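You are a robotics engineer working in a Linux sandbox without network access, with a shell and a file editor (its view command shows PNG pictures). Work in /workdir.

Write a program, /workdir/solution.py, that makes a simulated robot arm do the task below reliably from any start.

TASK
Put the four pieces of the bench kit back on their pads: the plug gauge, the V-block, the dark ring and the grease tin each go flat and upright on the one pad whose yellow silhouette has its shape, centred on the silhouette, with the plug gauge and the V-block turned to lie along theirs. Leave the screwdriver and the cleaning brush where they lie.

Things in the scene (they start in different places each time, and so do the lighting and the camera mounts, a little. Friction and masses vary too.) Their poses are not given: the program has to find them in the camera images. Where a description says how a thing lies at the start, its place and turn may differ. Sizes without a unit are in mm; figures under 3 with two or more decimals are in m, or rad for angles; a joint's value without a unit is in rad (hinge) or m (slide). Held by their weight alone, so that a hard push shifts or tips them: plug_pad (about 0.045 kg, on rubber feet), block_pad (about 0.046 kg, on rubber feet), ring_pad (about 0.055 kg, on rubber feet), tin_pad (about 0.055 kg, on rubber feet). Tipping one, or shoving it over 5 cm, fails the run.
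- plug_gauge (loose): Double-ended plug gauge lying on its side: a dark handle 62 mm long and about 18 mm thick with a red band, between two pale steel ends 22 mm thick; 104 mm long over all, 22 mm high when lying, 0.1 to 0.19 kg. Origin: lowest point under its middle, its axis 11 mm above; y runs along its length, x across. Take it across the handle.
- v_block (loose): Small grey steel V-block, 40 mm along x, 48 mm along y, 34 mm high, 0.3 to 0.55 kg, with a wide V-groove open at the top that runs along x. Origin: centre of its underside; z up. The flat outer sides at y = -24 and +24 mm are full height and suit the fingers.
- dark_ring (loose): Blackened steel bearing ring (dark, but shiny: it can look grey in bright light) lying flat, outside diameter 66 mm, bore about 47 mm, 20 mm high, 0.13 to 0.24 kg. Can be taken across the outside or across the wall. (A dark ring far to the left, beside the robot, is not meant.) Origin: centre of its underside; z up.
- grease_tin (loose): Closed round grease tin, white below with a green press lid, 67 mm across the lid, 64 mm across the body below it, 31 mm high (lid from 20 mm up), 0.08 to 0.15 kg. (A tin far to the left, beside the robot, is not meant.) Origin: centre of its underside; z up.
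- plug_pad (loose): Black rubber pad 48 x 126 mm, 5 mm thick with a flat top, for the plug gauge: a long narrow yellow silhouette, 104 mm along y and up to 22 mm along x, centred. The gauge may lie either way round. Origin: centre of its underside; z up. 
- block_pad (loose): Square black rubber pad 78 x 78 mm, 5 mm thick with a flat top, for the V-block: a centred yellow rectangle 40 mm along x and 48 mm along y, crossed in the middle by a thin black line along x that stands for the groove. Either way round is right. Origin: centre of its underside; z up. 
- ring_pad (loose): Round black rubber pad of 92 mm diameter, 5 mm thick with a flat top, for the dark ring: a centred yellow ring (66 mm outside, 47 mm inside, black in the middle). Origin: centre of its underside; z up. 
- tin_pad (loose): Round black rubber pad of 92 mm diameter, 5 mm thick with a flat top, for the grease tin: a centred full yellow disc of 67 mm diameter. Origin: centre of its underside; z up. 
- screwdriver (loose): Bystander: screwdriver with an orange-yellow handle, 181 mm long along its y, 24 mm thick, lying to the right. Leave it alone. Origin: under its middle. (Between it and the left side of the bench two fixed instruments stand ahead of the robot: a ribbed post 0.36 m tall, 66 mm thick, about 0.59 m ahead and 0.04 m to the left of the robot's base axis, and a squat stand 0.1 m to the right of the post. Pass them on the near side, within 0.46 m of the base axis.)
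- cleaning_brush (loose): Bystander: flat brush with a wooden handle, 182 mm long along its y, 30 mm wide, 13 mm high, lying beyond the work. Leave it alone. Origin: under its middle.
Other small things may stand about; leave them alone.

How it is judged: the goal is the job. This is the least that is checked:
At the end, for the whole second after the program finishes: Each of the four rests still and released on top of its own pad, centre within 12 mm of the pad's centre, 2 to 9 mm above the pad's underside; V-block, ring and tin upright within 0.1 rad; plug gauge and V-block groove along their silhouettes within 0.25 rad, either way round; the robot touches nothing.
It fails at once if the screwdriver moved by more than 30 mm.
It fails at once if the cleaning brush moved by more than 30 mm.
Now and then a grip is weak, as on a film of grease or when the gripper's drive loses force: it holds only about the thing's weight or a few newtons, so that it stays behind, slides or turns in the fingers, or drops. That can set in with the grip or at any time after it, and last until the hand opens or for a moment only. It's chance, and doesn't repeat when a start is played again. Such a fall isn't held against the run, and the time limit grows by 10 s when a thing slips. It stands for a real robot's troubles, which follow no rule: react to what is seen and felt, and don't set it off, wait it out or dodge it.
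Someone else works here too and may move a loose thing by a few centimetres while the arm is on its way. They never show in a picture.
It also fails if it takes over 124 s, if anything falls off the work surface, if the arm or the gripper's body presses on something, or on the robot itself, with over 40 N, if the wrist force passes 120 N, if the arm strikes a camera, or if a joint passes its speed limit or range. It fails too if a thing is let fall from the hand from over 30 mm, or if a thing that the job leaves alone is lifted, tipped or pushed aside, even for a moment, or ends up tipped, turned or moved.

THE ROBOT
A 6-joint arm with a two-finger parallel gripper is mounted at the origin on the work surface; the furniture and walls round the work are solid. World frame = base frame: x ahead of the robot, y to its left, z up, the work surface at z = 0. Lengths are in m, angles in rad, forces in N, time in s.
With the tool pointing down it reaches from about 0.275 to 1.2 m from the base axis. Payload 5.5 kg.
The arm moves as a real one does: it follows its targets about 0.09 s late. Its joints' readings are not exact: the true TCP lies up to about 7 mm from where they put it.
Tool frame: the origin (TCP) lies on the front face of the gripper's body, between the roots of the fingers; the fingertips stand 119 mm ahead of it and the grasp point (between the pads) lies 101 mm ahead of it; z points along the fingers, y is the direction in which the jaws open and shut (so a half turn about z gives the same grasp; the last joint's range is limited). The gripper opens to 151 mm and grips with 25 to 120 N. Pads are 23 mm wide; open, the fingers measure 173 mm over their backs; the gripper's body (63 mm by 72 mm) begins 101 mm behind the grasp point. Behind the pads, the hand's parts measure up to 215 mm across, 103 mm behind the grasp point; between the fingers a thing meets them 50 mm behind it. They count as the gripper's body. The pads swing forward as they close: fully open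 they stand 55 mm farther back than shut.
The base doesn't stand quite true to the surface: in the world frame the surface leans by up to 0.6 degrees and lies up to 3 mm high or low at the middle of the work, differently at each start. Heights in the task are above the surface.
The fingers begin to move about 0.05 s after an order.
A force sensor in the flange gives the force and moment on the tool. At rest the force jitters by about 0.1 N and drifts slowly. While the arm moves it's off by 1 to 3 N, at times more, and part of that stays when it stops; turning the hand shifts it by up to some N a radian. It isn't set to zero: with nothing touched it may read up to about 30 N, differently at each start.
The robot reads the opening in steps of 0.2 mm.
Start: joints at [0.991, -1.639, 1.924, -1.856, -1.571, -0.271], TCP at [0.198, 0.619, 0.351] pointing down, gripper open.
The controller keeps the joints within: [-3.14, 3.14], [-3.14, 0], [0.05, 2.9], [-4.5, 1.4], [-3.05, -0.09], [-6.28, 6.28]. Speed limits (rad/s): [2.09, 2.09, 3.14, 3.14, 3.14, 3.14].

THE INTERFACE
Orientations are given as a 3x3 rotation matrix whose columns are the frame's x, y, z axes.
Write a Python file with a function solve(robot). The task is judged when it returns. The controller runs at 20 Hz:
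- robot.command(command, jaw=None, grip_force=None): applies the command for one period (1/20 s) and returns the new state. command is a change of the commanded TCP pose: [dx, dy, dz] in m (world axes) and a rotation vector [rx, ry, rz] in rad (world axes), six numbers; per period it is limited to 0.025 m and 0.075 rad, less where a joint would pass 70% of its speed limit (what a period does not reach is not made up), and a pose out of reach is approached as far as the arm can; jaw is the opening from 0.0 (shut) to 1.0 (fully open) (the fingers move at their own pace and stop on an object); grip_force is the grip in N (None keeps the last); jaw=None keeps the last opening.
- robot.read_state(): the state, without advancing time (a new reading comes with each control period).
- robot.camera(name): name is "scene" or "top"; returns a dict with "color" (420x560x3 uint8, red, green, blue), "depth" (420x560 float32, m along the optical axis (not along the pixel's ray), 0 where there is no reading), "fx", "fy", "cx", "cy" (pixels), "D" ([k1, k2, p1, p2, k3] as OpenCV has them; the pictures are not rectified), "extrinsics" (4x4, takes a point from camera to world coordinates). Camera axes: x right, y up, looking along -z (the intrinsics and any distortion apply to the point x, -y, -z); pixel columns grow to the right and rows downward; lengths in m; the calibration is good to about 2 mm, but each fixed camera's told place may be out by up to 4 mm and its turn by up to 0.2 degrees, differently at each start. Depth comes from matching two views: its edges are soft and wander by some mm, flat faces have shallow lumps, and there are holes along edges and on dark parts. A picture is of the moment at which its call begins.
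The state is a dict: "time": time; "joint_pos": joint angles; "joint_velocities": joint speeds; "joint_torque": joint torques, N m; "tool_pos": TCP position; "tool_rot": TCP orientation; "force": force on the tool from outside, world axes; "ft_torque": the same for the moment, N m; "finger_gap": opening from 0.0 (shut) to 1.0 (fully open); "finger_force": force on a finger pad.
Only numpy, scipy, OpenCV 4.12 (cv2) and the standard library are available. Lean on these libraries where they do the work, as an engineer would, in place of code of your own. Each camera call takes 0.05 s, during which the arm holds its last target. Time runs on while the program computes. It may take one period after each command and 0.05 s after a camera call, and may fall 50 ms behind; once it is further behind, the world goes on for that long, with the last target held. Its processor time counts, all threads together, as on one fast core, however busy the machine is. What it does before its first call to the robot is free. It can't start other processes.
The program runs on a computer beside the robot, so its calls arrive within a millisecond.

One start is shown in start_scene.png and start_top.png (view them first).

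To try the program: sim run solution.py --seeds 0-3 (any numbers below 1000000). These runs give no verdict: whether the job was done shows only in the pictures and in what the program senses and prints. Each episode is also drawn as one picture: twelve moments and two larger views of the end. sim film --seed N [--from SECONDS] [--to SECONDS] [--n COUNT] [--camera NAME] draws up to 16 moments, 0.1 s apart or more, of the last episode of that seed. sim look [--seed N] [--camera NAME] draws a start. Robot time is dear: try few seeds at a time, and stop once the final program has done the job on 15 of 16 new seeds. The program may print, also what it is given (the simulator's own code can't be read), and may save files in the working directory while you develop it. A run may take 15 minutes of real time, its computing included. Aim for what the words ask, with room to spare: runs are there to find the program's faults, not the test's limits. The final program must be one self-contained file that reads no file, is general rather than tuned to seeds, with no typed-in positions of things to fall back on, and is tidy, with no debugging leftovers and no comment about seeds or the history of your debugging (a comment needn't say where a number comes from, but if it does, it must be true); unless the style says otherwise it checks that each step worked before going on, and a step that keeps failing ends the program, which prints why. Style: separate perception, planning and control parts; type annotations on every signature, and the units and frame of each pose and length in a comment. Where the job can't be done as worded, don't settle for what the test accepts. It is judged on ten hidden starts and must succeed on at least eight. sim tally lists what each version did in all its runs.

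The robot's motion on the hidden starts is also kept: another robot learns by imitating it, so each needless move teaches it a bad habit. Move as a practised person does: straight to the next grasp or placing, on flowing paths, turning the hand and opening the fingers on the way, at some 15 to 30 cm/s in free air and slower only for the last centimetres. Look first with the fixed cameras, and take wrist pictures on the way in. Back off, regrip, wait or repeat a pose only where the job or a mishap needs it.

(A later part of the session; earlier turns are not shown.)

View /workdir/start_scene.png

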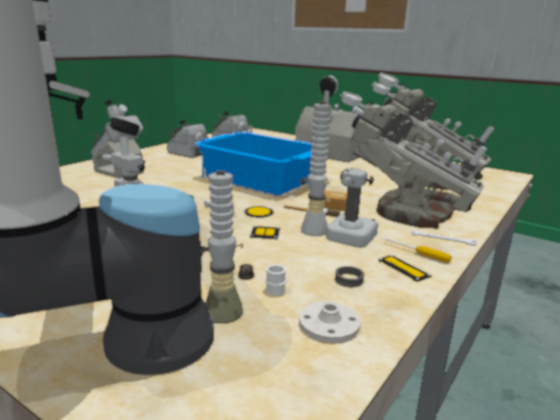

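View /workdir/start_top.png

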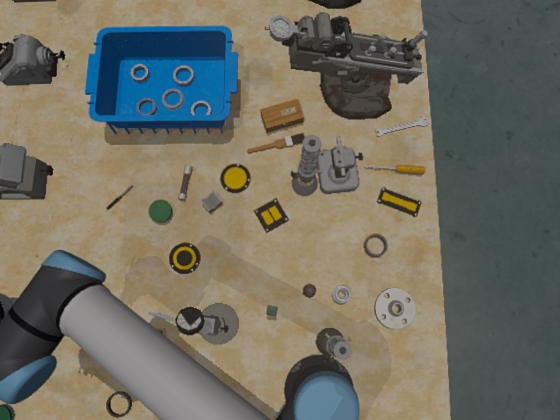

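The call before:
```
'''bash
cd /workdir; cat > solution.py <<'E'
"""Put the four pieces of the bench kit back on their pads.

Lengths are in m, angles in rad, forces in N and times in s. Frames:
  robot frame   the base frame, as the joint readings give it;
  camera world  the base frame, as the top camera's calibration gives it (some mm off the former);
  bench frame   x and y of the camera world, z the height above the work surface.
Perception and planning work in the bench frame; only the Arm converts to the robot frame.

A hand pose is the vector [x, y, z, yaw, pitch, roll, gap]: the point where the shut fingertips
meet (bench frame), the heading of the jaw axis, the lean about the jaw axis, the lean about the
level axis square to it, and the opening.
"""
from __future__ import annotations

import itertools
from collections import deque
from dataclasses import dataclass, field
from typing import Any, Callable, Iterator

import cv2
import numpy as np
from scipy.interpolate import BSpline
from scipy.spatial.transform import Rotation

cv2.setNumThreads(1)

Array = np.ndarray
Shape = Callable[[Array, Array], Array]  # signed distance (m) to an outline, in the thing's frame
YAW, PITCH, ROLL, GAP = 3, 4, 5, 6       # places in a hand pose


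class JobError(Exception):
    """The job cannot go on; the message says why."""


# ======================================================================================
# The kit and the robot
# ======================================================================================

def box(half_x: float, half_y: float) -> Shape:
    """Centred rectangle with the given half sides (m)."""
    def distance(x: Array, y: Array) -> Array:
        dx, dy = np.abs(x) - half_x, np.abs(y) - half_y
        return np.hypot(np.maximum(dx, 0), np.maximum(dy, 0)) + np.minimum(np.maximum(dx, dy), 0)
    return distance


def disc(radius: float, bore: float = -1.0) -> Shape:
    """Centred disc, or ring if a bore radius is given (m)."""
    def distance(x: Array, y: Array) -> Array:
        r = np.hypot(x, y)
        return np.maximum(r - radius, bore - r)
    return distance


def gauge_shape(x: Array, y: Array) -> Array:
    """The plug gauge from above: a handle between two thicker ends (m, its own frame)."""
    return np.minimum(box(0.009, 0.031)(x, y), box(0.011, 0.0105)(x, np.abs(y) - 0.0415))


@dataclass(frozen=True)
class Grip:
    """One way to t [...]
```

    def draw(self, yaw: float, slope: Array, cell: float) -> dict[str, Array]:
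        """Kernels with cells of `cell` m, for a thing at this yaw seen with this slope (m per m of height)."""
        steps = np.arange(-round(TEMPLATE_HALF_SIZE / cell), round(TEMPLATE_HALF_SIZE / cell) + 1, dtype=np.float32)
        c, s = float(np.cos(yaw)), float(np.sin(yaw))

        def frame(z: float) -> tuple[Array, Array]:
            x, y = cell * steps[:, None] - float(slope[0] * z), cell * steps[None] - float(slope[1] * z)
            return c * x + s * y, c * y - s * x

        def band(distance: Array, inner: float, outer: float) -> Array:
            return ramp(distance - outer, cell / 2, -cell / 2) - ramp(distance - inner, cell / 2, -cell / 2)

        def contrast(weight: float, present: Array, absent: Array) -> Array:
            return (weight * (present / present.sum() - absent / absent.sum())).astype(np.float32)

        if self.is_pad:
            edge, mark = self.model.pad_shape(*frame(PAD_HEIGHT)), self.model.shape(*frame(PAD_HEIGHT))
            outline = contrast(1.0, band(edge, -0.006, 0), band(edge, 0, 0.006))
            if self.covered:
                return {"black": outline}
            return {"black": 0.4 * outline,
                    "yellow": contrast(0.6, band(mark, -1, 0), band(mark, 0, 1) * band(edge, -1, 0))
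                    if self.model.is_round else contrast(0.6, band(mark, -0.006, 0), band(mark, 0, 0.006))}
        edge = np.min([self.model.shape(*frame(self.base + z)) for z in self.model.seen_at], axis=0)
        inside = band(edge, -1, 0)
        kernels = {"green" if self.model.is_green else "steel": contrast(0.65, inside, band(edge, 0, 0.007)),
                   "raised": contrast(0.35, inside, band(edge, 0.006, 0.016))}
        if self.model.is_grooved:
            x, y = frame(self.base + self.model.height)
            kernels["ridge"] = contrast(0.15, band(box(0.013, 0.005)(x, np.abs(y) - 0.016), -1, 0),
                                        band(box(0.019, 0.005)(x, y), -1, 0))
        return kernels


class Scene:
    """The poses of the pieces and pads, kept up to date from top pictures."""

    def __init__(self, picture: dict[str, Any], state: dict[str, Any]) -> None:
        self.camera = Camera(picture)
        self.pieces = [Thing(model, False) for model in KIT]
        self.pads = {model.name: Thing(model, True) for model in KIT}
        self.held: Thing | None = None
        self.offset = np.zeros(3)    # m, robot frame minus camera world, near the hand
        self.offset_samples = 0
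        view = self.view(picture, state)
        for _ in self.update(view, None):
            pass
        missing = [thing.name for thing in self.things if thing.lost]
        if missing:
            raise JobError("the top camera does not show the " + " or the ".join(missing))
        self.obstacles = self.other_things(view, picture, state)

    @property
    def things(self) -> list[Thing]:
        return [*self.pads.values(), *self.pieces]

    def pad_of(self, piece: Thing) -> Thing:
        return self.pads[piece.model.name]

    def base_height(self, piece: Thing) -> float:
        """Height (m, bench frame) of what the piece lies on."""
        return PAD_HEIGHT if any(pad.distance(*piece.xy) < 0.005 for pad in self.pads.values()) else 0.0

    def balls(self, state: dict[str, Any]) -> tuple[Array, Array]:
        """Centres and radii (m, bench frame) of balls round the robot and its load."""
        tcp = state["tool_pos"] - self.offset
        tcp[2] -= self.camera.surface(tcp[:2])
        gap = np.array([min(state["finger_gap"], 1.0) * MAX_GAP])
        centres, radii, _ = robot_balls(tcp[None], state["tool_rot"][None], gap)
        if self.held is None:
            return centres[0], radii
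        load = tcp + (TCP_TO_TIP - 0.01) * state["tool_rot"][:, 2]
        return np.vstack([centres[0], load]), np.r_[radii, np.hypot(*self.held.model.half_size)]

    def view(self, picture: dict[str, Any], state: dict[str, Any]) -> View:
        """Take in a picture and the robot's state at that moment."""
        offset = self.camera.wrist_offset(picture, state)
        if offset is not None:
            self.offset_samples += 1
            self.offset = self.offset + (offset - self.offset) * max(1 / self.offset_samples, 0.3)
        return View(self.camera, picture, self.balls(state))

    def update(self, view: View, first: Thing | None) -> Iterator[None]:
        """Update every thing that the view shows, pausing after each so the work can be spread out."""
        pads = sorted(self.pads.values(), key=lambda pad: pad is not first)
        pieces = sorted(self.pieces, key=lambda piece: piece is not first)
        for thing in pads + pieces:
            if thing is self.held:
                continue
            self.track(view, thing)
            if thing.is_pad and not thing.lost:
                view.discount_pad(thing)
            yield

    def track(self, view: View, thing: Thing) -> None:
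        """Look for a thing where it was, then near there, then anywhere."""
        known = not np.isnan(thing.xy[0])
        if thing.is_pad:
            covered = any(piece is not self.held and thing.distance(*piece.xy) < 0.02 for piece in self.pieces)
            template = Template(thing.model, True, covered=covered)
        else:
            template = Template(thing.model, False, base=self.base_height(thing))
        if not thing.lost:
            if view.share_in_view(thing.xy, 0.04) < 0.45:
                return
            match = view.refine(template, thing.xy, thing.yaw)
            if match.good and thing.seen and not displaced(thing, match, 0.003 if match.in_view > WELL_IN_VIEW else 0.007):
                return
        if known:
            yaw_range = 0.6 if thing.is_pad else np.pi / 2
            match = view.search(template, thing.xy, np.full(2, 0.12 if thing.lost else 0.06), thing.yaw, yaw_range)
        if not known or not match.good and view.share_in_view(thing.xy, 0.07) > WELL_IN_VIEW:
            if template.covered:
                return
            thing.lost, thing.seen = True, False
            match = view.search(template, SEARCH_CENTRE, SEARCH_HALF_SIZE, 0.0, np.pi / 2)
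        if not match.good:
            return
        if match.in_view > WELL_IN_VIEW or not thing.lost and displaced(thing, match, 0.012):
            thing.xy, thing.yaw, thing.lost = match.xy, match.yaw, False
            thing.seen = True

    def other_things(self, view: View, picture: dict[str, Any], state: dict[str, Any]) -> Array:
        """Points (n, 3) of everything that is neither kit nor robot (m, bench frame)."""
        points = np.vstack([self.camera.tall_points(picture), view.clutter()])
        points = points[points[:, 2] < 0.45]
        low = points[:, 2] < TALL
        kit = np.zeros(len(points), bool)
        kit[low] = np.min([thing.distance(*points[low, :2].T) for thing in self.things], axis=0) < 0.016
        hand = np.linalg.norm(points - state["tool_pos"], axis=1) < 0.16
        return points[~kit & ~hand]


def displaced(thing: Thing, match: Match, tolerance: float) -> bool:
    """Whether a match puts some part of the thing more than tolerance (m) from where it was."""
    turned = 0.0 if thing.model.is_round else abs(wrap(match.yaw - thing.yaw, np.pi))
    return max(float(np.linalg.norm(match.xy - thing.xy)), turned * thing.model.half_size[1]) > tolerance


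# ======================================================================================
# Planning
# ======================================================================================

ROOM = 0.025          # m of clearance that is aimed for
LEAST_ROOM = 0.004    # m of clearance below which a pose is not used
TRAVEL_RISE = 0.058   # m that hand and load travel above the height at which they work
PASSING_RADIUS = 0.46  # m from the base axis within which the instruments ahead are passed
PASSING_Y = (-0.09, 0.06)  # m, bench frame: the stretch in front of them
YAW_LIMITS = (-5.8, 2.9)   # rad of hand yaw that keep the last joint in range

CRUISE, ACCELERATION, TURN_RATE, FINGER_SPEED = 0.28, 1.0, 0.95, 0.15  # m/s, m/s^2, rad/s, m/s
JOINT_RATES = np.array([0.9, 0.9, 1.35, 1.35])  # rad/s of joints 1, 2, 3 and 6


@dataclass(frozen=True)
class Hold:
    """How a piece sits in the hand."""
    piece: Thing
    grip: Grip
    pitch: float   # rad of hand pitch at which the piece is level
    flip: float    # rad, hand yaw minus piece yaw
    reach: float   # m from the pinch point to the shut fingertips, along the tool axis


@dataclass(frozen=True)
class Trajectory:
    """Hand poses (n, 7) and their times (n)."""
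    times: Array
    poses: Array
    creep_time: float   # s at which the slow last stretch begins

    def at(self, time: float) -> Array:
        return np.array([np.interp(time, self.times, column) for column in self.poses.T])


class Planner:
    """Chooses the order of the work, the grasps and the paths."""
    GRID_ORIGIN, GRID_CELL, GRID_SHAPE = np.array([0.0, -0.6]), 0.005, (200, 310)
    LEVELS = np.arange(0.01, 0.41, 0.01, dtype=np.float32)
    KNOTS = np.r_[0, 0, np.linspace(0, 1, 7), 1, 1]

    def __init__(self, scene: Scene) -> None:
        self.scene = scene
        cells = np.round((scene.obstacles[:, :2] - self.GRID_ORIGIN) / self.GRID_CELL).astype(int)
        inside = np.all((cells >= 0) & (cells < self.GRID_SHAPE), axis=1)
        tops = np.zeros(self.GRID_SHAPE)
        np.maximum.at(tops, tuple(cells[inside].T), scene.obstacles[inside, 2])
        # Per level, the level distance (m) to the nearest obstacle that reaches it.
        self.gaps = np.dstack([cv2.distanceTransform((tops <= level - 0.006).astype(np.uint8), cv2.DIST_L2, 5)
                               for level in self.LEVELS]).clip(0, 200) * np.float32(self.GRID_CELL)

    def clearance(self, poses: Array, ignore: tuple[Thing, ...], hold: Hold | None = None) -> Array:
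        """For hand poses (n, 7), the room (m) round robot and load, capped at ROOM."""
        centres, radii, joints = pose_balls(poses)
        centres, radii = centres[:, :-10], radii[:-10]  # the upper forearm is above everything
        if hold is not None:
            rim = self.load_points(poses, hold)
            centres, radii = np.concatenate([centres, rim], axis=1), np.r_[radii, np.full(rim.shape[1], 0.011)]
        cells = np.round((centres[..., :2] - self.GRID_ORIGIN) / self.GRID_CELL).astype(int)
        cells = np.clip(cells, 0, np.subtract(self.GRID_SHAPE, 1))
        above = np.maximum(centres[..., 2:].astype(np.float32) - self.LEVELS, 0)
        room = np.sqrt(np.min(self.gaps[cells[..., 0], cells[..., 1]] ** 2 + above ** 2, axis=-1))
        low = centres[..., 2] < 0.09
        x, y, z = centres[low].T
        for thing in self.scene.things:
            if thing is self.scene.held or any(thing is other for other in ignore):
                continue
            top = PAD_HEIGHT if thing.is_pad else PAD_HEIGHT + thing.model.height
            apart = np.hypot(np.maximum(thing.distance(x, y), 0), np.maximum(z - top, 0))
            room[low] = np.minimum(room[low], apart + 0.008)  # the kit may be passed more closely
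        shoulder = ROOM + 2.0 * (joints[:, 0] - BASE_YAW_MIN)
        return np.minimum(np.minimum(np.min(room - radii, axis=1), shoulder), ROOM)

    @staticmethod
    def load_points(poses: Array, hold: Hold) -> Array:
        """Points (n, m, 3) just inside the lower rim of the held piece (m, bench frame)."""
        model = hold.piece.model
        rim = np.array([[1, 1], [1, -1], [-1, 1], [-1, -1], [0, 1], [0, -1], [1, 0], [-1, 0]], float)
        if model.is_round:
            rim /= np.linalg.norm(rim, axis=1, keepdims=True)
        rim *= np.subtract(model.half_size, 0.009)
        heading = np.exp(1j * (poses[:, YAW:YAW + 1] - hold.flip)) * (rim @ [1, 1j])
        pinch = poses[:, :3] - hold.reach * orientation(poses)[:, :, 2]
        return pinch[:, None] + np.dstack([heading.real, heading.imag, np.full(heading.shape, 0.011 - model.pinch_height)])

    def next_piece(self, pieces: list[Thing], hand: Array) -> Thing:
        """The first piece of the order with the least empty travel from the hand's pose."""
        def travel(order: tuple[Thing, ...]) -> float:
            starts = [hand[:2]] + [self.scene.pad_of(piece).xy for piece in order]
            blocked = sum(self.scene.pad_of(piece).distance(*later.xy) < 0.02
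                          for i, piece in enumerate(order) for later in order[i + 1:])
            return sum(np.linalg.norm(piece.xy - start) for piece, start in zip(order, starts)) + 10 * blocked
        return min(itertools.permutations(pieces), key=travel)[0]

    @staticmethod
    def pinch_poses(xy: Array, z: float, angles: Array, reach: Array | float, gap: float) -> Array:
        """Hand poses that put the pinch point at (xy, z) in the bench frame, for rows of (yaw, pitch, roll)."""
        poses = np.c_[np.tile([*xy, z], (len(angles), 1)), angles, np.full(len(angles), gap)]
        poses[:, :3] += np.reshape(reach, (-1, 1)) * orientation(poses)[:, :, 2]
        return poses

    @staticmethod
    def reach(model: Model, grip: Grip, pitch: Array, roll: Array) -> Array:
        """How far (m) the shut fingertips go past the pinch point, so that the fingers keep their height."""
        dip = FINGER_HALF_WIDTH * np.abs(np.sin(pitch)) + 0.5 * (grip.width / 2 + FINGER_THICKNESS) * np.abs(np.sin(roll))
        return (model.pinch_height - model.tip_height - dip) / (np.cos(pitch) * np.cos(roll)) + setback(grip.width)

    def pose_cost(self, poses: Array, grip: Grip, ignore: tuple[Thing, ...]) -> Array:
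        """Cost of working at hand poses (n, 7): lean, and lack of room with the fingers open or closed."""
        closed = poses.copy()
        closed[:, GAP] = grip.width
        room = np.minimum(self.clearance(poses, ignore), self.clearance(closed, ignore))
        cost = 3.0 * np.abs(poses[:, PITCH]) + 12.0 * np.abs(poses[:, ROLL]) + 8.0 * (1 - room / ROOM) ** 2
        return np.where(room < LEAST_ROOM, np.inf, cost)

    @staticmethod
    def angle_options(model: Model, grip: Grip, yaw: float, pitch: float) -> Array:
        """Rows of (yaw, pitch, roll) with which a grip fits a piece or pad at this yaw."""
        yaws = np.arange(24) * np.pi / 12 if model.is_round else yaw + grip.turn + np.array([0, np.pi])
        rolls = model.rolls if grip is model.grips[0] else (0.0,)
        return np.array([[heading, pitch, roll] for heading in yaws for roll in rolls])

    def place_options(self, piece: Thing, grip: Grip, pitch: float, reach: float) -> tuple[Array, Array]:
        """Hand poses (n, 7) that set the piece on its pad and let go, and their costs."""
        pad, model = self.scene.pad_of(piece), piece.model
        poses = self.pinch_poses(pad.xy, PAD_HEIGHT + model.pinch_height,
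                                 self.angle_options(model, grip, pad.yaw, pitch), reach, grip.width + 0.026)
        return poses, self.pose_cost(poses, grip, (piece, pad))

    def grasp(self, piece: Thing, hand: Array) -> tuple[Array, Hold]:
        """The open hand's pose at the piece, and the hold, that best serve both taking and placing it.

        The hand leans where the shoulder or the wrist would otherwise meet a post. It leans about
        the jaw axis, by as much at the pad as at the piece, so that the piece arrives level."""
        model, best, best_cost = piece.model, None, np.inf
        ignore = (piece, *(pad for pad in self.scene.pads.values() if pad.distance(*piece.xy) < 0.005))
        z = self.scene.base_height(piece) + model.pinch_height
        for pitch, grip in itertools.product(np.arange(0, 0.75, 0.1), model.grips):
            if 6.0 * pitch + grip.cost >= best_cost:
                continue
            angles = self.angle_options(model, grip, piece.yaw, pitch)
            reach = self.reach(model, grip, angles[:, 1], angles[:, 2])
            places, place_cost = self.place_options(piece, grip, pitch, reach[0])
            if np.isinf(place_cost.min()):
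                continue
            for spare, reluctance in ((0.052, 0.0), (0.026, 1.0)):
                poses = self.pinch_poses(piece.xy, z, angles, reach, min(grip.width + spare, 0.135))
                cost = self.pose_cost(poses, grip, ignore) + grip.cost + reluctance
                cost[(poses[:, ROLL] != 0) & (reluctance == 0)] = np.inf  # a rolled hand opened wide would dip
                onward = np.min(place_cost + 0.6 * np.abs(wrap(places[:, YAW] - poses[:, YAW, None])), axis=1)
                for half_turns in range(-3, 3):
                    # Half a turn of the hand, leaning the other way, is the same grasp.
                    sign = -1 if half_turns % 2 else 1
                    turned = poses * [1, 1, 1, 1, sign, sign, 1]
                    turned[:, YAW] = wrap(poses[:, YAW]) + half_turns * np.pi
                    total = cost + onward + 0.5 * np.abs(turned[:, YAW] - hand[YAW])
                    total[(turned[:, YAW] < YAW_LIMITS[0] + 1.5) | (turned[:, YAW] > YAW_LIMITS[1] - 1.5)] = np.inf
                    i = int(np.argmin(total))
                    if total[i] < best_cost:
                        best_cost = total[i]
                        best = turned[i], Hold(piece, grip, sign * pitch, turned[i, YAW] - piece.yaw, reach[i])
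        if best is None:
            raise JobError(f"no grasp of the {piece.name} leaves room both where it lies and at its pad")
        return best

    def placing(self, hold: Hold, hand: Array) -> Array | None:
        """The hand's pose, with its opening after release, that sets the held piece on its pad."""
        poses, cost = self.place_options(hold.piece, hold.grip, hold.pitch, hold.reach)
        poses[:, YAW] = hand[YAW] + wrap(poses[:, YAW] - hand[YAW])
        poses[poses[:, YAW] < YAW_LIMITS[0], YAW] += 2 * np.pi
        poses[poses[:, YAW] > YAW_LIMITS[1], YAW] -= 2 * np.pi
        cost = cost + 0.6 * np.abs(poses[:, YAW] - hand[YAW])
        return poses[np.argmin(cost)] if np.isfinite(cost.min()) else None

    def viewpoint(self, things: list[Thing], hand: Array, radius: float) -> Array:
        """The nearest free hand pose that leaves radius (m) round the things in the top camera's view."""
        steps = np.outer(np.arange(0.0, 0.46, 0.03), np.exp(1j * np.arange(16) * np.pi / 8)).ravel()
        poses = np.tile(hand, (len(steps), 1))
        poses[:, :2] += np.c_[steps.real, steps.imag]
        poses[:, 2], poses[:, [PITCH, ROLL]] = max(hand[2], 0.085), 0.0
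        margin = np.min([self.scene.camera.view_margin(poses, thing.xy) for thing in things], axis=0)
        cost = np.abs(steps) + 10 * np.maximum(radius - margin, 0) + 50 * (ROOM - self.clearance(poses, ()))
        cost[np.hypot(poses[:, 0], poses[:, 1]) < 0.33] = np.inf
        return poses[np.argmin(cost)]

    def path(self, start: Array, goal: Array, ignore: tuple[Thing, ...], hold: Hold | None = None) -> Array:
        """Hand poses (n, 7) on a smooth, free arch: straight up, across while turning, straight down."""
        span = goal[:2] - start[:2]
        length = float(np.linalg.norm(span))
        side = np.array([-span[1], span[0]]) / max(length, 1e-6)
        level = goal[2] + TRAVEL_RISE - (PAD_HEIGHT if hold else 0.0) if goal[2] < 0.05 else min(goal[2], 0.085)
        if hold is not None and length < 0.03 and abs(goal[YAW] - start[YAW]) < 0.6:
            level = goal[2] + 0.012

        def controls(bulges: tuple[float, float], timing: tuple[float, float], extra: float) -> Array:
            points = start + np.outer([0, 0, 0, 1 / 3, 2 / 3, 1, 1, 1], goal - start)
            points[3:5, :2] += np.outer(bulges, side)
            points[3:5, YAW:GAP] = start[YAW:GAP] + np.outer(timing, (goal - start)[YAW:GAP])
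            points[3:5, GAP] = goal[GAP]
            leave, arrive = max(start[2], level + extra), max(goal[2], level + extra)
            points[2:6, 2] = np.linspace(leave, arrive, 4)
            points[1, 2], points[6, 2] = start[2] + 0.15 * (leave - start[2]), goal[2] + 0.15 * (arrive - goal[2])
            return points

        bulges = (0.0, 0.04, -0.04, 0.09, -0.09, 0.15, -0.15, 0.22, -0.22)
        pairs = [pair for pair in itertools.product(bulges, bulges) if pair[0] * pair[1] >= 0]
        options = sorted(itertools.product(pairs, ((1 / 3, 2 / 3), (0.85, 1.0), (0.0, 0.15)), (0.0, 0.04)),
                         key=lambda o: np.linalg.norm(o[0]) + 0.15 * abs(o[1][0] - 1 / 3) + 2 * o[2])
        ends = self.clearance(np.array([start, goal]), ignore, hold)
        best, best_slack = None, -np.inf
        for option in options:
            spline = BSpline(self.KNOTS, controls(*option), 2)
            poses = spline(np.r_[0.15, 0.25, np.linspace(1 / 3, 2 / 3, 18), 0.72, 0.78, 0.85, 0.2, 0.29])
            apart = np.linalg.norm(poses[:, None, :2] - np.array([start[:2], goal[:2]]), axis=-1)
            needed = np.minimum(np.min(ends + 0.12 * apart, axis=1), ROOM) - 0.005
            slack = float(np.min(self.clearance(poses, ignore, hold) - needed))
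            passing = (poses[:, 1] > PASSING_Y[0]) & (poses[:, 1] < PASSING_Y[1]) & (apart.min(axis=1) > 0.08)
            slack -= 0.2 * np.max(np.hypot(poses[passing, 0], poses[passing, 1]) - PASSING_RADIUS, initial=0)
            if slack > best_slack:
                best, best_slack = spline, slack
            if slack >= 0:
                break
        if best_slack < -0.008:
            raise JobError("found no free path for the hand")
        return best(np.linspace(0, 1, 240))


def schedule(poses: Array, creep_length: float = 0.0, creep_speed: float = CRUISE) -> Trajectory:
    """Time a path of hand poses (n, 7) from rest to rest; its last creep_length m go at creep_speed m/s."""
    poses = poses[np.r_[True, np.abs(np.diff(poses, axis=0)).max(axis=1) > 1e-7]]
    if len(poses) < 3:
        return Trajectory(np.zeros(1), poses[-1:], 0.0)
    change = np.diff(poses, axis=0)
    turn = np.linalg.norm(change[:, YAW:GAP], axis=1)
    moved = np.linalg.norm(change[:, :3], axis=1)
    step = np.maximum(np.hypot(moved, 0.1 * turn), 1e-6)
    joints = pose_balls(poses)[2]
    joint_change = np.abs(np.diff(np.c_[joints, joints[:, 0] - poses[:, YAW]], axis=0))
    least_time = np.max([moved / CRUISE, turn / TURN_RATE, np.abs(change[:, GAP]) / (2 * FINGER_SPEED),
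                         np.max(joint_change / JOINT_RATES, axis=1), step / (2 * CRUISE)], axis=0)
    bend = np.linalg.norm(np.gradient(change[:, :3] / step[:, None], axis=0), axis=1) / step
    left = np.cumsum(moved[::-1])[::-1]
    speed = np.min([step / least_time, np.sqrt(1.5 * ACCELERATION / np.maximum(bend, 1e-6)),
                    creep_speed + 7.0 * np.maximum(left - creep_length, 0)], axis=0)
    speed = np.r_[0.0, np.minimum(speed[:-1], speed[1:]), 0.0]
    for i in range(len(step)):
        speed[i + 1] = min(speed[i + 1], np.sqrt(speed[i] ** 2 + 2 * ACCELERATION * step[i]))
    for i in reversed(range(len(step))):
        speed[i] = min(speed[i], np.sqrt(speed[i + 1] ** 2 + 2 * ACCELERATION * step[i]))
    times = np.r_[0.0, np.cumsum(2 * step / (speed[:-1] + speed[1:]))]
    creep_from = np.searchsorted(-left, -(creep_length + 0.02)) if creep_length else -1
    return Trajectory(times, poses, float(times[creep_from]))


# ======================================================================================
# Control
# ======================================================================================

PERIOD = 0.05
MAX_SHIFT, MAX_TURN = 0.025, 0.075   # m and rad per period
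TOUCH, BUMP = 7.0, 18.0              # N of sudden force that mean contact, when creeping and in free air
CENTRED, ALIGNED = 0.006, 0.12       # m and rad within which a piece counts as on its silhouette
MAX_TRIES = 6                        # grasps per piece
MAX_LOOKS = 4                        # moves in a row that are made only to see something
MAX_PLANS = 60                       # steps of any kind in the whole job


class Arm:
    """Moves the hand through bench-frame poses, while feeling for contact and keeping the scene up to date."""

    def __init__(self, robot: Any, scene: Scene) -> None:
        self.robot, self.scene = robot, scene
        self.state = robot.read_state()
        self.tcp, self.rot = self.state["tool_pos"].copy(), self.state["tool_rot"].copy()  # commanded, robot frame
        self.offset = np.zeros(3)    # m; follows the scene's offset without jumps
        tip = self.tcp + TCP_TO_TIP * self.rot[:, 2]
        self.pose = np.array([tip[0], tip[1], tip[2] - scene.camera.surface(tip[:2]),
                              np.arctan2(self.rot[1, 1], self.rot[0, 1]), 0.0, 0.0, self.gap])  # commanded
        self.grip_force: float | None = None
        self.gripping = False
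        self.forces: deque[Array] = deque([self.state["force"]], maxlen=7)
        self.pending: Iterator[None] | None = None   # unfinished work on the last picture
        self.picture_time = -np.inf

    @property
    def gap(self) -> float:
        """The measured opening (m)."""
        return min(float(self.state["finger_gap"]), 1.0) * MAX_GAP

    @property
    def jolt(self) -> Array:
        """The force (N, robot frame) that has come on within the last few periods."""
        return self.forces[-1] - np.median(list(self.forces)[:4], axis=0)

    def step(self, pose: Array) -> None:
        """Command a hand pose for one period, then do a share of the work on the last picture."""
        self.offset += np.clip(self.scene.offset - self.offset, -0.001, 0.001) * (pose[2] > 0.035)
        rot = orientation(pose[None])[0]
        tcp = pose[:3] + self.offset + [0, 0, self.scene.camera.surface(pose[:2])] - TCP_TO_TIP * rot[:, 2]
        shift, turn = tcp - self.tcp, Rotation.from_matrix(rot @ self.rot.T).as_rotvec()
        share = 1 / max(1.0, np.linalg.norm(shift) / MAX_SHIFT, np.linalg.norm(turn) / MAX_TURN)
        self.state = self.robot.command(np.r_[shift, turn] * share, grip_force=self.grip_force,
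                                        jaw=0.0 if self.gripping else float(pose[GAP] / MAX_GAP))
        self.tcp = self.tcp + shift * share
        self.rot = Rotation.from_rotvec(turn * share).as_matrix() @ self.rot
        self.pose = pose.copy()
        self.forces.append(self.state["force"])
        if self.pending is not None and sum(1 for _ in itertools.islice(self.pending, 3)) < 3:
            self.pending = None

    def take_picture(self, first: Thing | None = None) -> None:
        """Take a top picture (one period); the following steps evaluate it."""
        state = self.robot.read_state()
        self.pending = self.scene.update(self.scene.view(self.robot.camera("top"), state), first)
        self.picture_time = state["time"]

    def look(self) -> None:
        """Take a top picture and evaluate it at once."""
        self.take_picture()
        for _ in self.pending:
            pass
        self.pending = None

    def wants_picture(self, target: Thing | None) -> bool:
        """Pictures come now and then, and more often while a near target is in view."""
        age = self.state["time"] - self.picture_time
        if self.pending is not None or age < 0.24:
            return False
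        if age > 0.8 or self.scene.offset_samples < 3:
            return True
        return (target is not None and np.linalg.norm(target.xy - self.pose[:2]) < 0.35
                and self.scene.camera.view_margin(self.pose[None], target.xy)[0] > 0.0)

    def follow(self, trajectory: Trajectory, target: Thing | None, interrupted: Callable[[], bool]) -> str:
        """Run a trajectory. Ends with "arrived", "contact", or "interrupted" (after braking on the path)."""
        time, rate, braking = 0.0, 1.0, False
        while time < trajectory.times[-1]:
            creeping = time >= trajectory.creep_time
            if braking:
                rate -= 0.25
                if rate <= 0:
                    return "interrupted"
            elif time + 3 * PERIOD < trajectory.creep_time and self.pose[2] > 0.04 and self.wants_picture(target):
                # The target stands still during a picture, so the steps on either side make up for it.
                time += 1.5 * PERIOD
                self.step(trajectory.at(time))
                self.take_picture(target)
                time += 0.5 * PERIOD
            time += rate * PERIOD
            self.step(trajectory.at(time))
            if np.linalg.norm(self.jolt) > BUMP or creeping and self.jolt[2] > TOUCH:
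                self.yield_to_contact()
                return "contact"
            braking = braking or interrupted()
        return "interrupted" if braking else "arrived"

    def yield_to_contact(self) -> None:
        """Take back the lead of the commanded position over the measured one."""
        pose = self.pose.copy()
        pose[:3] += self.state["tool_pos"] - self.tcp
        self.step(pose)

    def rise(self, height: float) -> None:
        """Go straight up by height (m)."""
        goal = self.pose + [0, 0, height, 0, 0, 0, 0]
        trajectory = schedule(np.linspace(self.pose, goal, 30))
        for time in np.arange(PERIOD, trajectory.times[-1] + PERIOD, PERIOD):
            self.step(trajectory.at(time))

    def close(self, force: float) -> bool:
        """Close with force (N), giving way upwards if the fingertips come down on something.
        False if they came down on something too high to be the surface."""
        self.grip_force, self.gripping = force, True
        free, floor, gaps = np.median(self.forces, axis=0)[2], self.pose[2], deque([self.gap], maxlen=3)
        for _ in range(40):
            pose = self.pose.copy()
            press = self.state["force"][2] - free
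            if press > 12.0:
                pose[2] += min(press * 5e-5, 0.003)
            if pose[2] > floor + 0.007:
                return False
            self.step(pose)
            gaps.append(self.gap)
            still = len(gaps) == 3 and np.ptp(gaps) < 0.0005
            if still and (self.state["finger_force"] > 0.5 * force or self.gap < self.pose[GAP] - 0.004):
                break
        self.pose[GAP] = self.gap
        return True

    def open(self, gap: float) -> bool:
        """Open towards gap (m) until the fingers are well on their way; False if they do not move."""
        enough = min(gap - 0.002, self.gap + 0.010)
        self.gripping = False
        pose = self.pose.copy()
        pose[GAP] = gap
        for _ in range(30):
            self.step(pose)
            if self.gap >= enough:
                return True
        return False


class Job:
    """Takes each piece to its pad, and goes on until pictures have shown all four in place."""

    def __init__(self, robot: Any) -> None:
        state = robot.read_state()
        self.scene = Scene(robot.camera("top"), state)
        self.planner = Planner(self.scene)
        self.arm = Arm(robot, self.scene)
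        self.tries = {piece.name: 0 for piece in self.scene.pieces}
        self.looks = 0

    def say(self, text: str) -> None:
        print(f"{self.arm.state['time']:5.1f} s: {text}")

    def error(self, piece: Thing) -> tuple[float, float]:
        """How far (m) and by how much (rad) the piece is off its silhouette."""
        pad = self.scene.pad_of(piece)
        turned = 0.0 if piece.model.is_round else abs(wrap(piece.yaw - pad.yaw, np.pi))
        return float(np.linalg.norm(piece.xy - pad.xy)), float(turned)

    def misplaced(self) -> list[Thing]:
        return [piece for piece in self.scene.pieces if np.any(np.greater(self.error(piece), (CENTRED, ALIGNED)))]

    def run(self) -> None:
        for _ in range(MAX_PLANS):
            lost = [thing for thing in self.scene.things if thing.lost]
            unchecked = [piece for piece in self.scene.pieces if not piece.seen]
            if lost:
                self.uncover(lost, 0.09, hurry=True)
            elif self.misplaced():
                self.move_piece(self.planner.next_piece(self.misplaced(), self.arm.pose))
            elif unchecked:
                self.uncover(unchecked, 0.065, hurry=False)
            else:
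                self.finish()
                return
        raise JobError("the pieces do not stay on their pads")

    def finish(self) -> None:
        if self.arm.pose[2] < 0.05:
            self.arm.rise(0.05)
        for piece in self.scene.pieces:
            distance, angle = self.error(piece)
            self.say(f"the {piece.name} is on its pad, {1000 * distance:.1f} mm and {angle:.2f} rad off")

    def uncover(self, things: list[Thing], radius: float, hurry: bool) -> None:
        """Move aside until radius (m) round the things is in view; with hurry, stop once they are seen."""
        self.looks += 1
        if self.looks > MAX_LOOKS:
            raise JobError("cannot find the " + " or the ".join(thing.name for thing in things))
        goal = self.planner.viewpoint(things, self.arm.pose, radius + 0.04 * (self.looks - 1))
        path = self.planner.path(self.arm.pose, goal, self.beside_hand())
        if self.arm.follow(schedule(path), things[0], lambda: hurry and all(thing.seen for thing in things)) == "contact":
            self.say("touched something while moving aside")
            self.arm.rise(0.03)
        if not all(thing.seen for thing in things):
            self.arm.step(self.arm.pose)
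            self.arm.look()

    def beside_hand(self) -> tuple[Thing, ...]:
        """The things between or under the fingers, which a path leaves by going straight up."""
        return tuple(thing for thing in self.scene.things if thing.distance(*self.arm.pose[:2]) < 0.025)

    def move_piece(self, piece: Thing) -> None:
        self.looks = 0
        hold = self.take(piece)
        if hold is not None:
            self.put(hold)

    def take(self, piece: Thing) -> Hold | None:
        """Go to the piece and grip it; None if that did not work out."""
        if self.tries[piece.name] >= MAX_TRIES:
            raise JobError(f"the {piece.name} is still not on its pad after {MAX_TRIES} grasps")
        arm, model = self.arm, piece.model
        goal, hold = self.planner.grasp(piece, arm.pose)
        path = self.planner.path(arm.pose, goal, (piece, *self.beside_hand()))
        # The hand creeps from where the open fingertips pass the height of the piece's top.
        open_tips = model.tip_height + setback(goal[GAP]) - setback(hold.grip.width)
        aim = Match(piece.xy, piece.yaw, 1.0, 1.0)
        outcome = arm.follow(schedule(path, max(model.height - open_tips, 0) + 0.002, 0.035), piece,
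                             lambda: piece.lost or displaced(piece, aim, 0.004))
        if outcome == "interrupted":
            self.say(f"the {piece.name} has been moved")
            return None
        self.tries[piece.name] += 1
        arm.pending, piece.seen = None, False
        if outcome == "contact" and arm.pose[2] > goal[2] + 0.005:
            return self.give_up_grasp(piece, goal[GAP], "the fingers came down on something")
        if not arm.close(model.force):
            return self.give_up_grasp(piece, goal[GAP], "the closing fingers came down on something")
        grip = min(model.grips, key=lambda option: abs(option.width - arm.gap))
        if not -0.003 < arm.gap - grip.width < 0.003:
            return self.give_up_grasp(piece, goal[GAP], f"the fingers closed to {1000 * arm.gap:.0f} mm")
        self.scene.held = piece
        return Hold(piece, grip, hold.pitch, hold.flip + grip.turn - hold.grip.turn, hold.reach)

    def give_up_grasp(self, piece: Thing, gap: float, why: str) -> None:
        """Let go, back at the opening gap (m), and have the piece looked for again."""
        self.say(f"no grip on the {piece.name}: {why}")
        self.release(gap)
        piece.lost = True

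    def release(self, gap: float) -> None:
        """Open the hand to gap (m)."""
        if not self.arm.open(gap):
            raise JobError("the hand does not open")
        self.scene.held, self.arm.pending = None, None

    def put(self, hold: Hold) -> None:
        """Carry the held piece to its pad, lower it until it is felt to rest, and let go."""
        arm, piece, pad = self.arm, hold.piece, self.scene.pad_of(hold.piece)
        origin = arm.pose.copy()

        def slipped() -> bool:
            return arm.gap < hold.grip.width - 0.006

        for _ in range(MAX_TRIES):
            goal = self.planner.placing(hold, arm.pose)
            reachable = goal is not None
            if not reachable:
                self.say(f"this hold no longer fits the {pad.name}; putting the piece back")
                goal = origin + [0, 0, 0, 0, 0, 0, 0.026]
            # The path goes on below the pad's top, so that it ends on contact.
            low = np.r_[goal[:2], goal[2] - 0.006, goal[YAW:GAP], arm.pose[GAP]]
            path = self.planner.path(arm.pose, low + [0, 0, 0.006, 0, 0, 0, 0], (pad, *self.beside_hand()), hold)
            aim = Match(pad.xy, pad.yaw, 1.0, 1.0)
            outcome = arm.follow(schedule(np.vstack([path, np.linspace(path[-1], low, 12)]), 0.008, 0.02), pad,
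                                 lambda: slipped() or displaced(pad, aim, 0.003))
            if slipped():
                self.say(f"the {piece.name} slipped out of the fingers")
                self.scene.held, arm.pending, arm.gripping = None, None, False
                arm.pose[GAP] = arm.gap
                piece.xy, piece.lost = arm.pose[:2].copy(), True
                return
            if outcome == "interrupted":
                self.say(f"the {pad.name} has been moved")
            elif outcome == "contact" and np.linalg.norm(arm.pose[:2] - goal[:2]) > 0.01:
                self.say(f"touched something while carrying the {piece.name}")
                arm.rise(0.03)
            else:
                self.release(goal[GAP])
                if reachable:
                    piece.xy, piece.yaw = pad.xy.copy(), pad.yaw
                self.say(f"set the {piece.name} down")
                return
        raise JobError(f"cannot get the {piece.name} to its pad")


def solve(robot: Any) -> None:
    try:
        Job(robot).run()
    except JobError as error:
        print(f"Stopped: {error}.")
E
cat > t1.py <<'E'
import pickle,glob,cv2,numpy as np,time,sys
import solution as S
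np.set_printoptions(precision=3,suppress=True,linewidth=170)
def draw(sc,pic):
    im=cv2.remap(pic['color'],*sc.camera.lookup,cv2.INTER_CUBIC)[...,::-1].copy()
    for t in sc.things:
        if np.isnan(t.xy[0]):continue
        z=.005 if t.is_pad else t.model.seen_at[-1];l=(t.xy-sc.camera.eye[:2])/sc.camera.eye[2]*z
        d=t.distance(sc.camera.map_x-l[0],sc.camera.map_y-l[1],t.model.shape);im[(d>0)&(d<.002)]=(0,0,255) if t.seen else (255,0,255)
        p=((t.xy+l-S.MAP_ORIGIN)/.002)[::-1];e=np.array([np.sin(t.yaw),np.cos(t.yaw)])*8
        if not t.model.is_round:cv2.line(im,tuple((p-e).astype(int).tolist()),tuple((p+e).astype(int).tolist()),(255,0,0))
    return im
if __name__=='__main__':
  ims=[]
  for f in sorted(glob.glob('cap/*.pkl')):
    d=pickle.load(open(f,'rb'));t=time.process_time();sc=S.Scene(d['top'][0],d['s']);t1=time.process_time();pl=S.Planner(sc);t2=time.process_time()
    v=sc.view(d['top'][1],d['s']);t3=time.process_time();list(sc.update(v,None));t4=time.process_time()
    q=[];q2=[]
    for th in sc.things:
        T=S.Template(th.model,th.is_pad);m=v.refine(T,th.xy,th.yaw);q.append(m.quality)
    for th in sc.things:
        T=S.Template(th.model,th.is_pad);w=v.window(th.xy,np.full(2,.055));old=v.in_view[w].copy();v.in_view[w]=0
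        m=v.search(T,S.SEARCH_CENTRE,S.SEARCH_HALF_SIZE,0,np.pi/2);q2.append(m.quality*(m.in_view>.6));v.in_view[w]=old
    b=sc.pieces[1];r=v.refine(S.Template(b.model,False),b.xy,b.yaw+np.pi/2).quality;b=sc.things[1];r2=v.refine(S.Template(b.model,True),b.xy,b.yaw+np.pi/2).quality
    print(np.array([t1-t,t2-t1,t3-t2,t4-t3]),np.round(q,2),np.round(q2,2),round(r2,2),round(r,2))
    im=draw(sc,d['top'][0]);c=((sc.obstacles[:,:2]-S.MAP_ORIGIN)/.002).astype(int);k=(c>=0).all(1)&(c<(330,610)).all(1);im[c[k,0],c[k,1],0]=255
    ims.append(im[::-1,::-1])
  cv2.imwrite('a.png',np.vstack([np.hstack(ims[i:i+3]) for i in range(0,15,3)]))
E
python3 t1.py
```

View /workdir/a.png

```text
[0.202 0.028 0.006 0.036] [0.61 0.64 0.75 0.76 0.62 0.8  0.55 0.93] [0.34 0.24 0.57 0.55 0.43 0.59 0.27 0.  ] 0.53 0.59
[0.188 0.024 0.006 0.036] [0.66 0.67 0.76 0.78 0.64 0.75 0.61 0.9 ] [0.33 0.25 0.59 0.55 0.43 0.53 0.   0.27] 0.5 0.54
[0.175 0.03  0.006 0.036] [0.63 0.69 0.77 0.78 0.64 0.81 0.56 0.91] [0.35 0.23 0.59 0.54 0.43 0.55 0.28 0.25] 0.52 0.58
[0.17  0.022 0.006 0.035] [0.62 0.68 0.75 0.76 0.61 0.8  0.58 0.92] [0.31 0.26 0.57 0.53 0.4  0.54 0.   0.27] 0.51 0.59
[0.175 0.025 0.006 0.037] [0.61 0.63 0.74 0.76 0.57 0.79 0.58 0.87] [0.35 0.25 0.57 0.54 0.4  0.61 0.   0.  ] 0.52 0.51
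[0.168 0.026 0.006 0.035] [0.63 0.68 0.76 0.79 0.58 0.8  0.52 0.91] [0.34 0.24 0.6  0.55 0.42 0.55 0.29 0.27] 0.55 0.58
[0.167 0.023 0.007 0.034] [0.74 0.69 0.78 0.75 0.63 0.76 0.51 0.76] [0.36 0.25 0.55 0.54 0.41 0.55 0.   0.25] 0.45 0.54
[0.162 0.02  0.006 0.036] [0.61 0.65 0.75 0.79 0.66 0.91 0.57 0.85] [0.33 0.23 0.6  0.54 0.4  0.57 0.   0.27] 0.53 0.62
[0.168 0.021 0.006 0.035] [0.67 0.68 0.74 0.77 0.59 0.81 0.46 0.71] [0.36 0.22 0.57 0.51 0.36 0.54 0.36 0.  ] 0.45 0.55
[0.168 0.021 0.006 0.035] [0.66 0.7  0.78 0.79 0.56 0.79 0.5  0.9 ] [0.37 0.24 0.6  0.56 0.47 0.55 0.25 0.26] 0.52 0.51
[0.18  0.027 0.005 0.037] [0.64 0.63 0.74 0.8  0.65 0.83 0.5  0.9 ] [0.33 0.25 0.6  0.49 0.42 0.54 0.28 0.28] 0.51 0.56
[0.164 0.021 0.005 0.035] [0.66 0.68 0.77 0.76 0.58 0.75 0.5  0.9 ] [0.33 0.23 0.57 0.55 0.43 0.57 0.   0.25] 0.53 0.53
[0.18  0.026 0.007 0.037] [0.61 0.62 0.74 0.74 0.68 0.82 0.59 0.9 ] [0.35 0.24 0.56 0.53 0.42 0.52 0.   0.26] 0.53 0.59
[0.172 0.023 0.005 0.034] [0.67 0.68 0.75 0.76 0.59 0.85 0.54 0.92] [0.33 0.25 0.57 0.54 0.38 0.61 0.29 0.25] 0.55 0.55
[0.177 0.022 0.005 0.036] [0.68 0.66 0.78 0.78 0.54 0.79 0.47 0.76] [0.37 0.22 0.58 0.52 0.4  0.53 0.34 0.24] 0.44 0.53
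[0.171 0.029 0.005 0.037] [0.7  0.67 0.74 0.74 0.6  0.71 0.47 0.66] [0.37 0.23 0.54 0.49 0.4  0.56 0.32 0.27] 0.42 0.51
```

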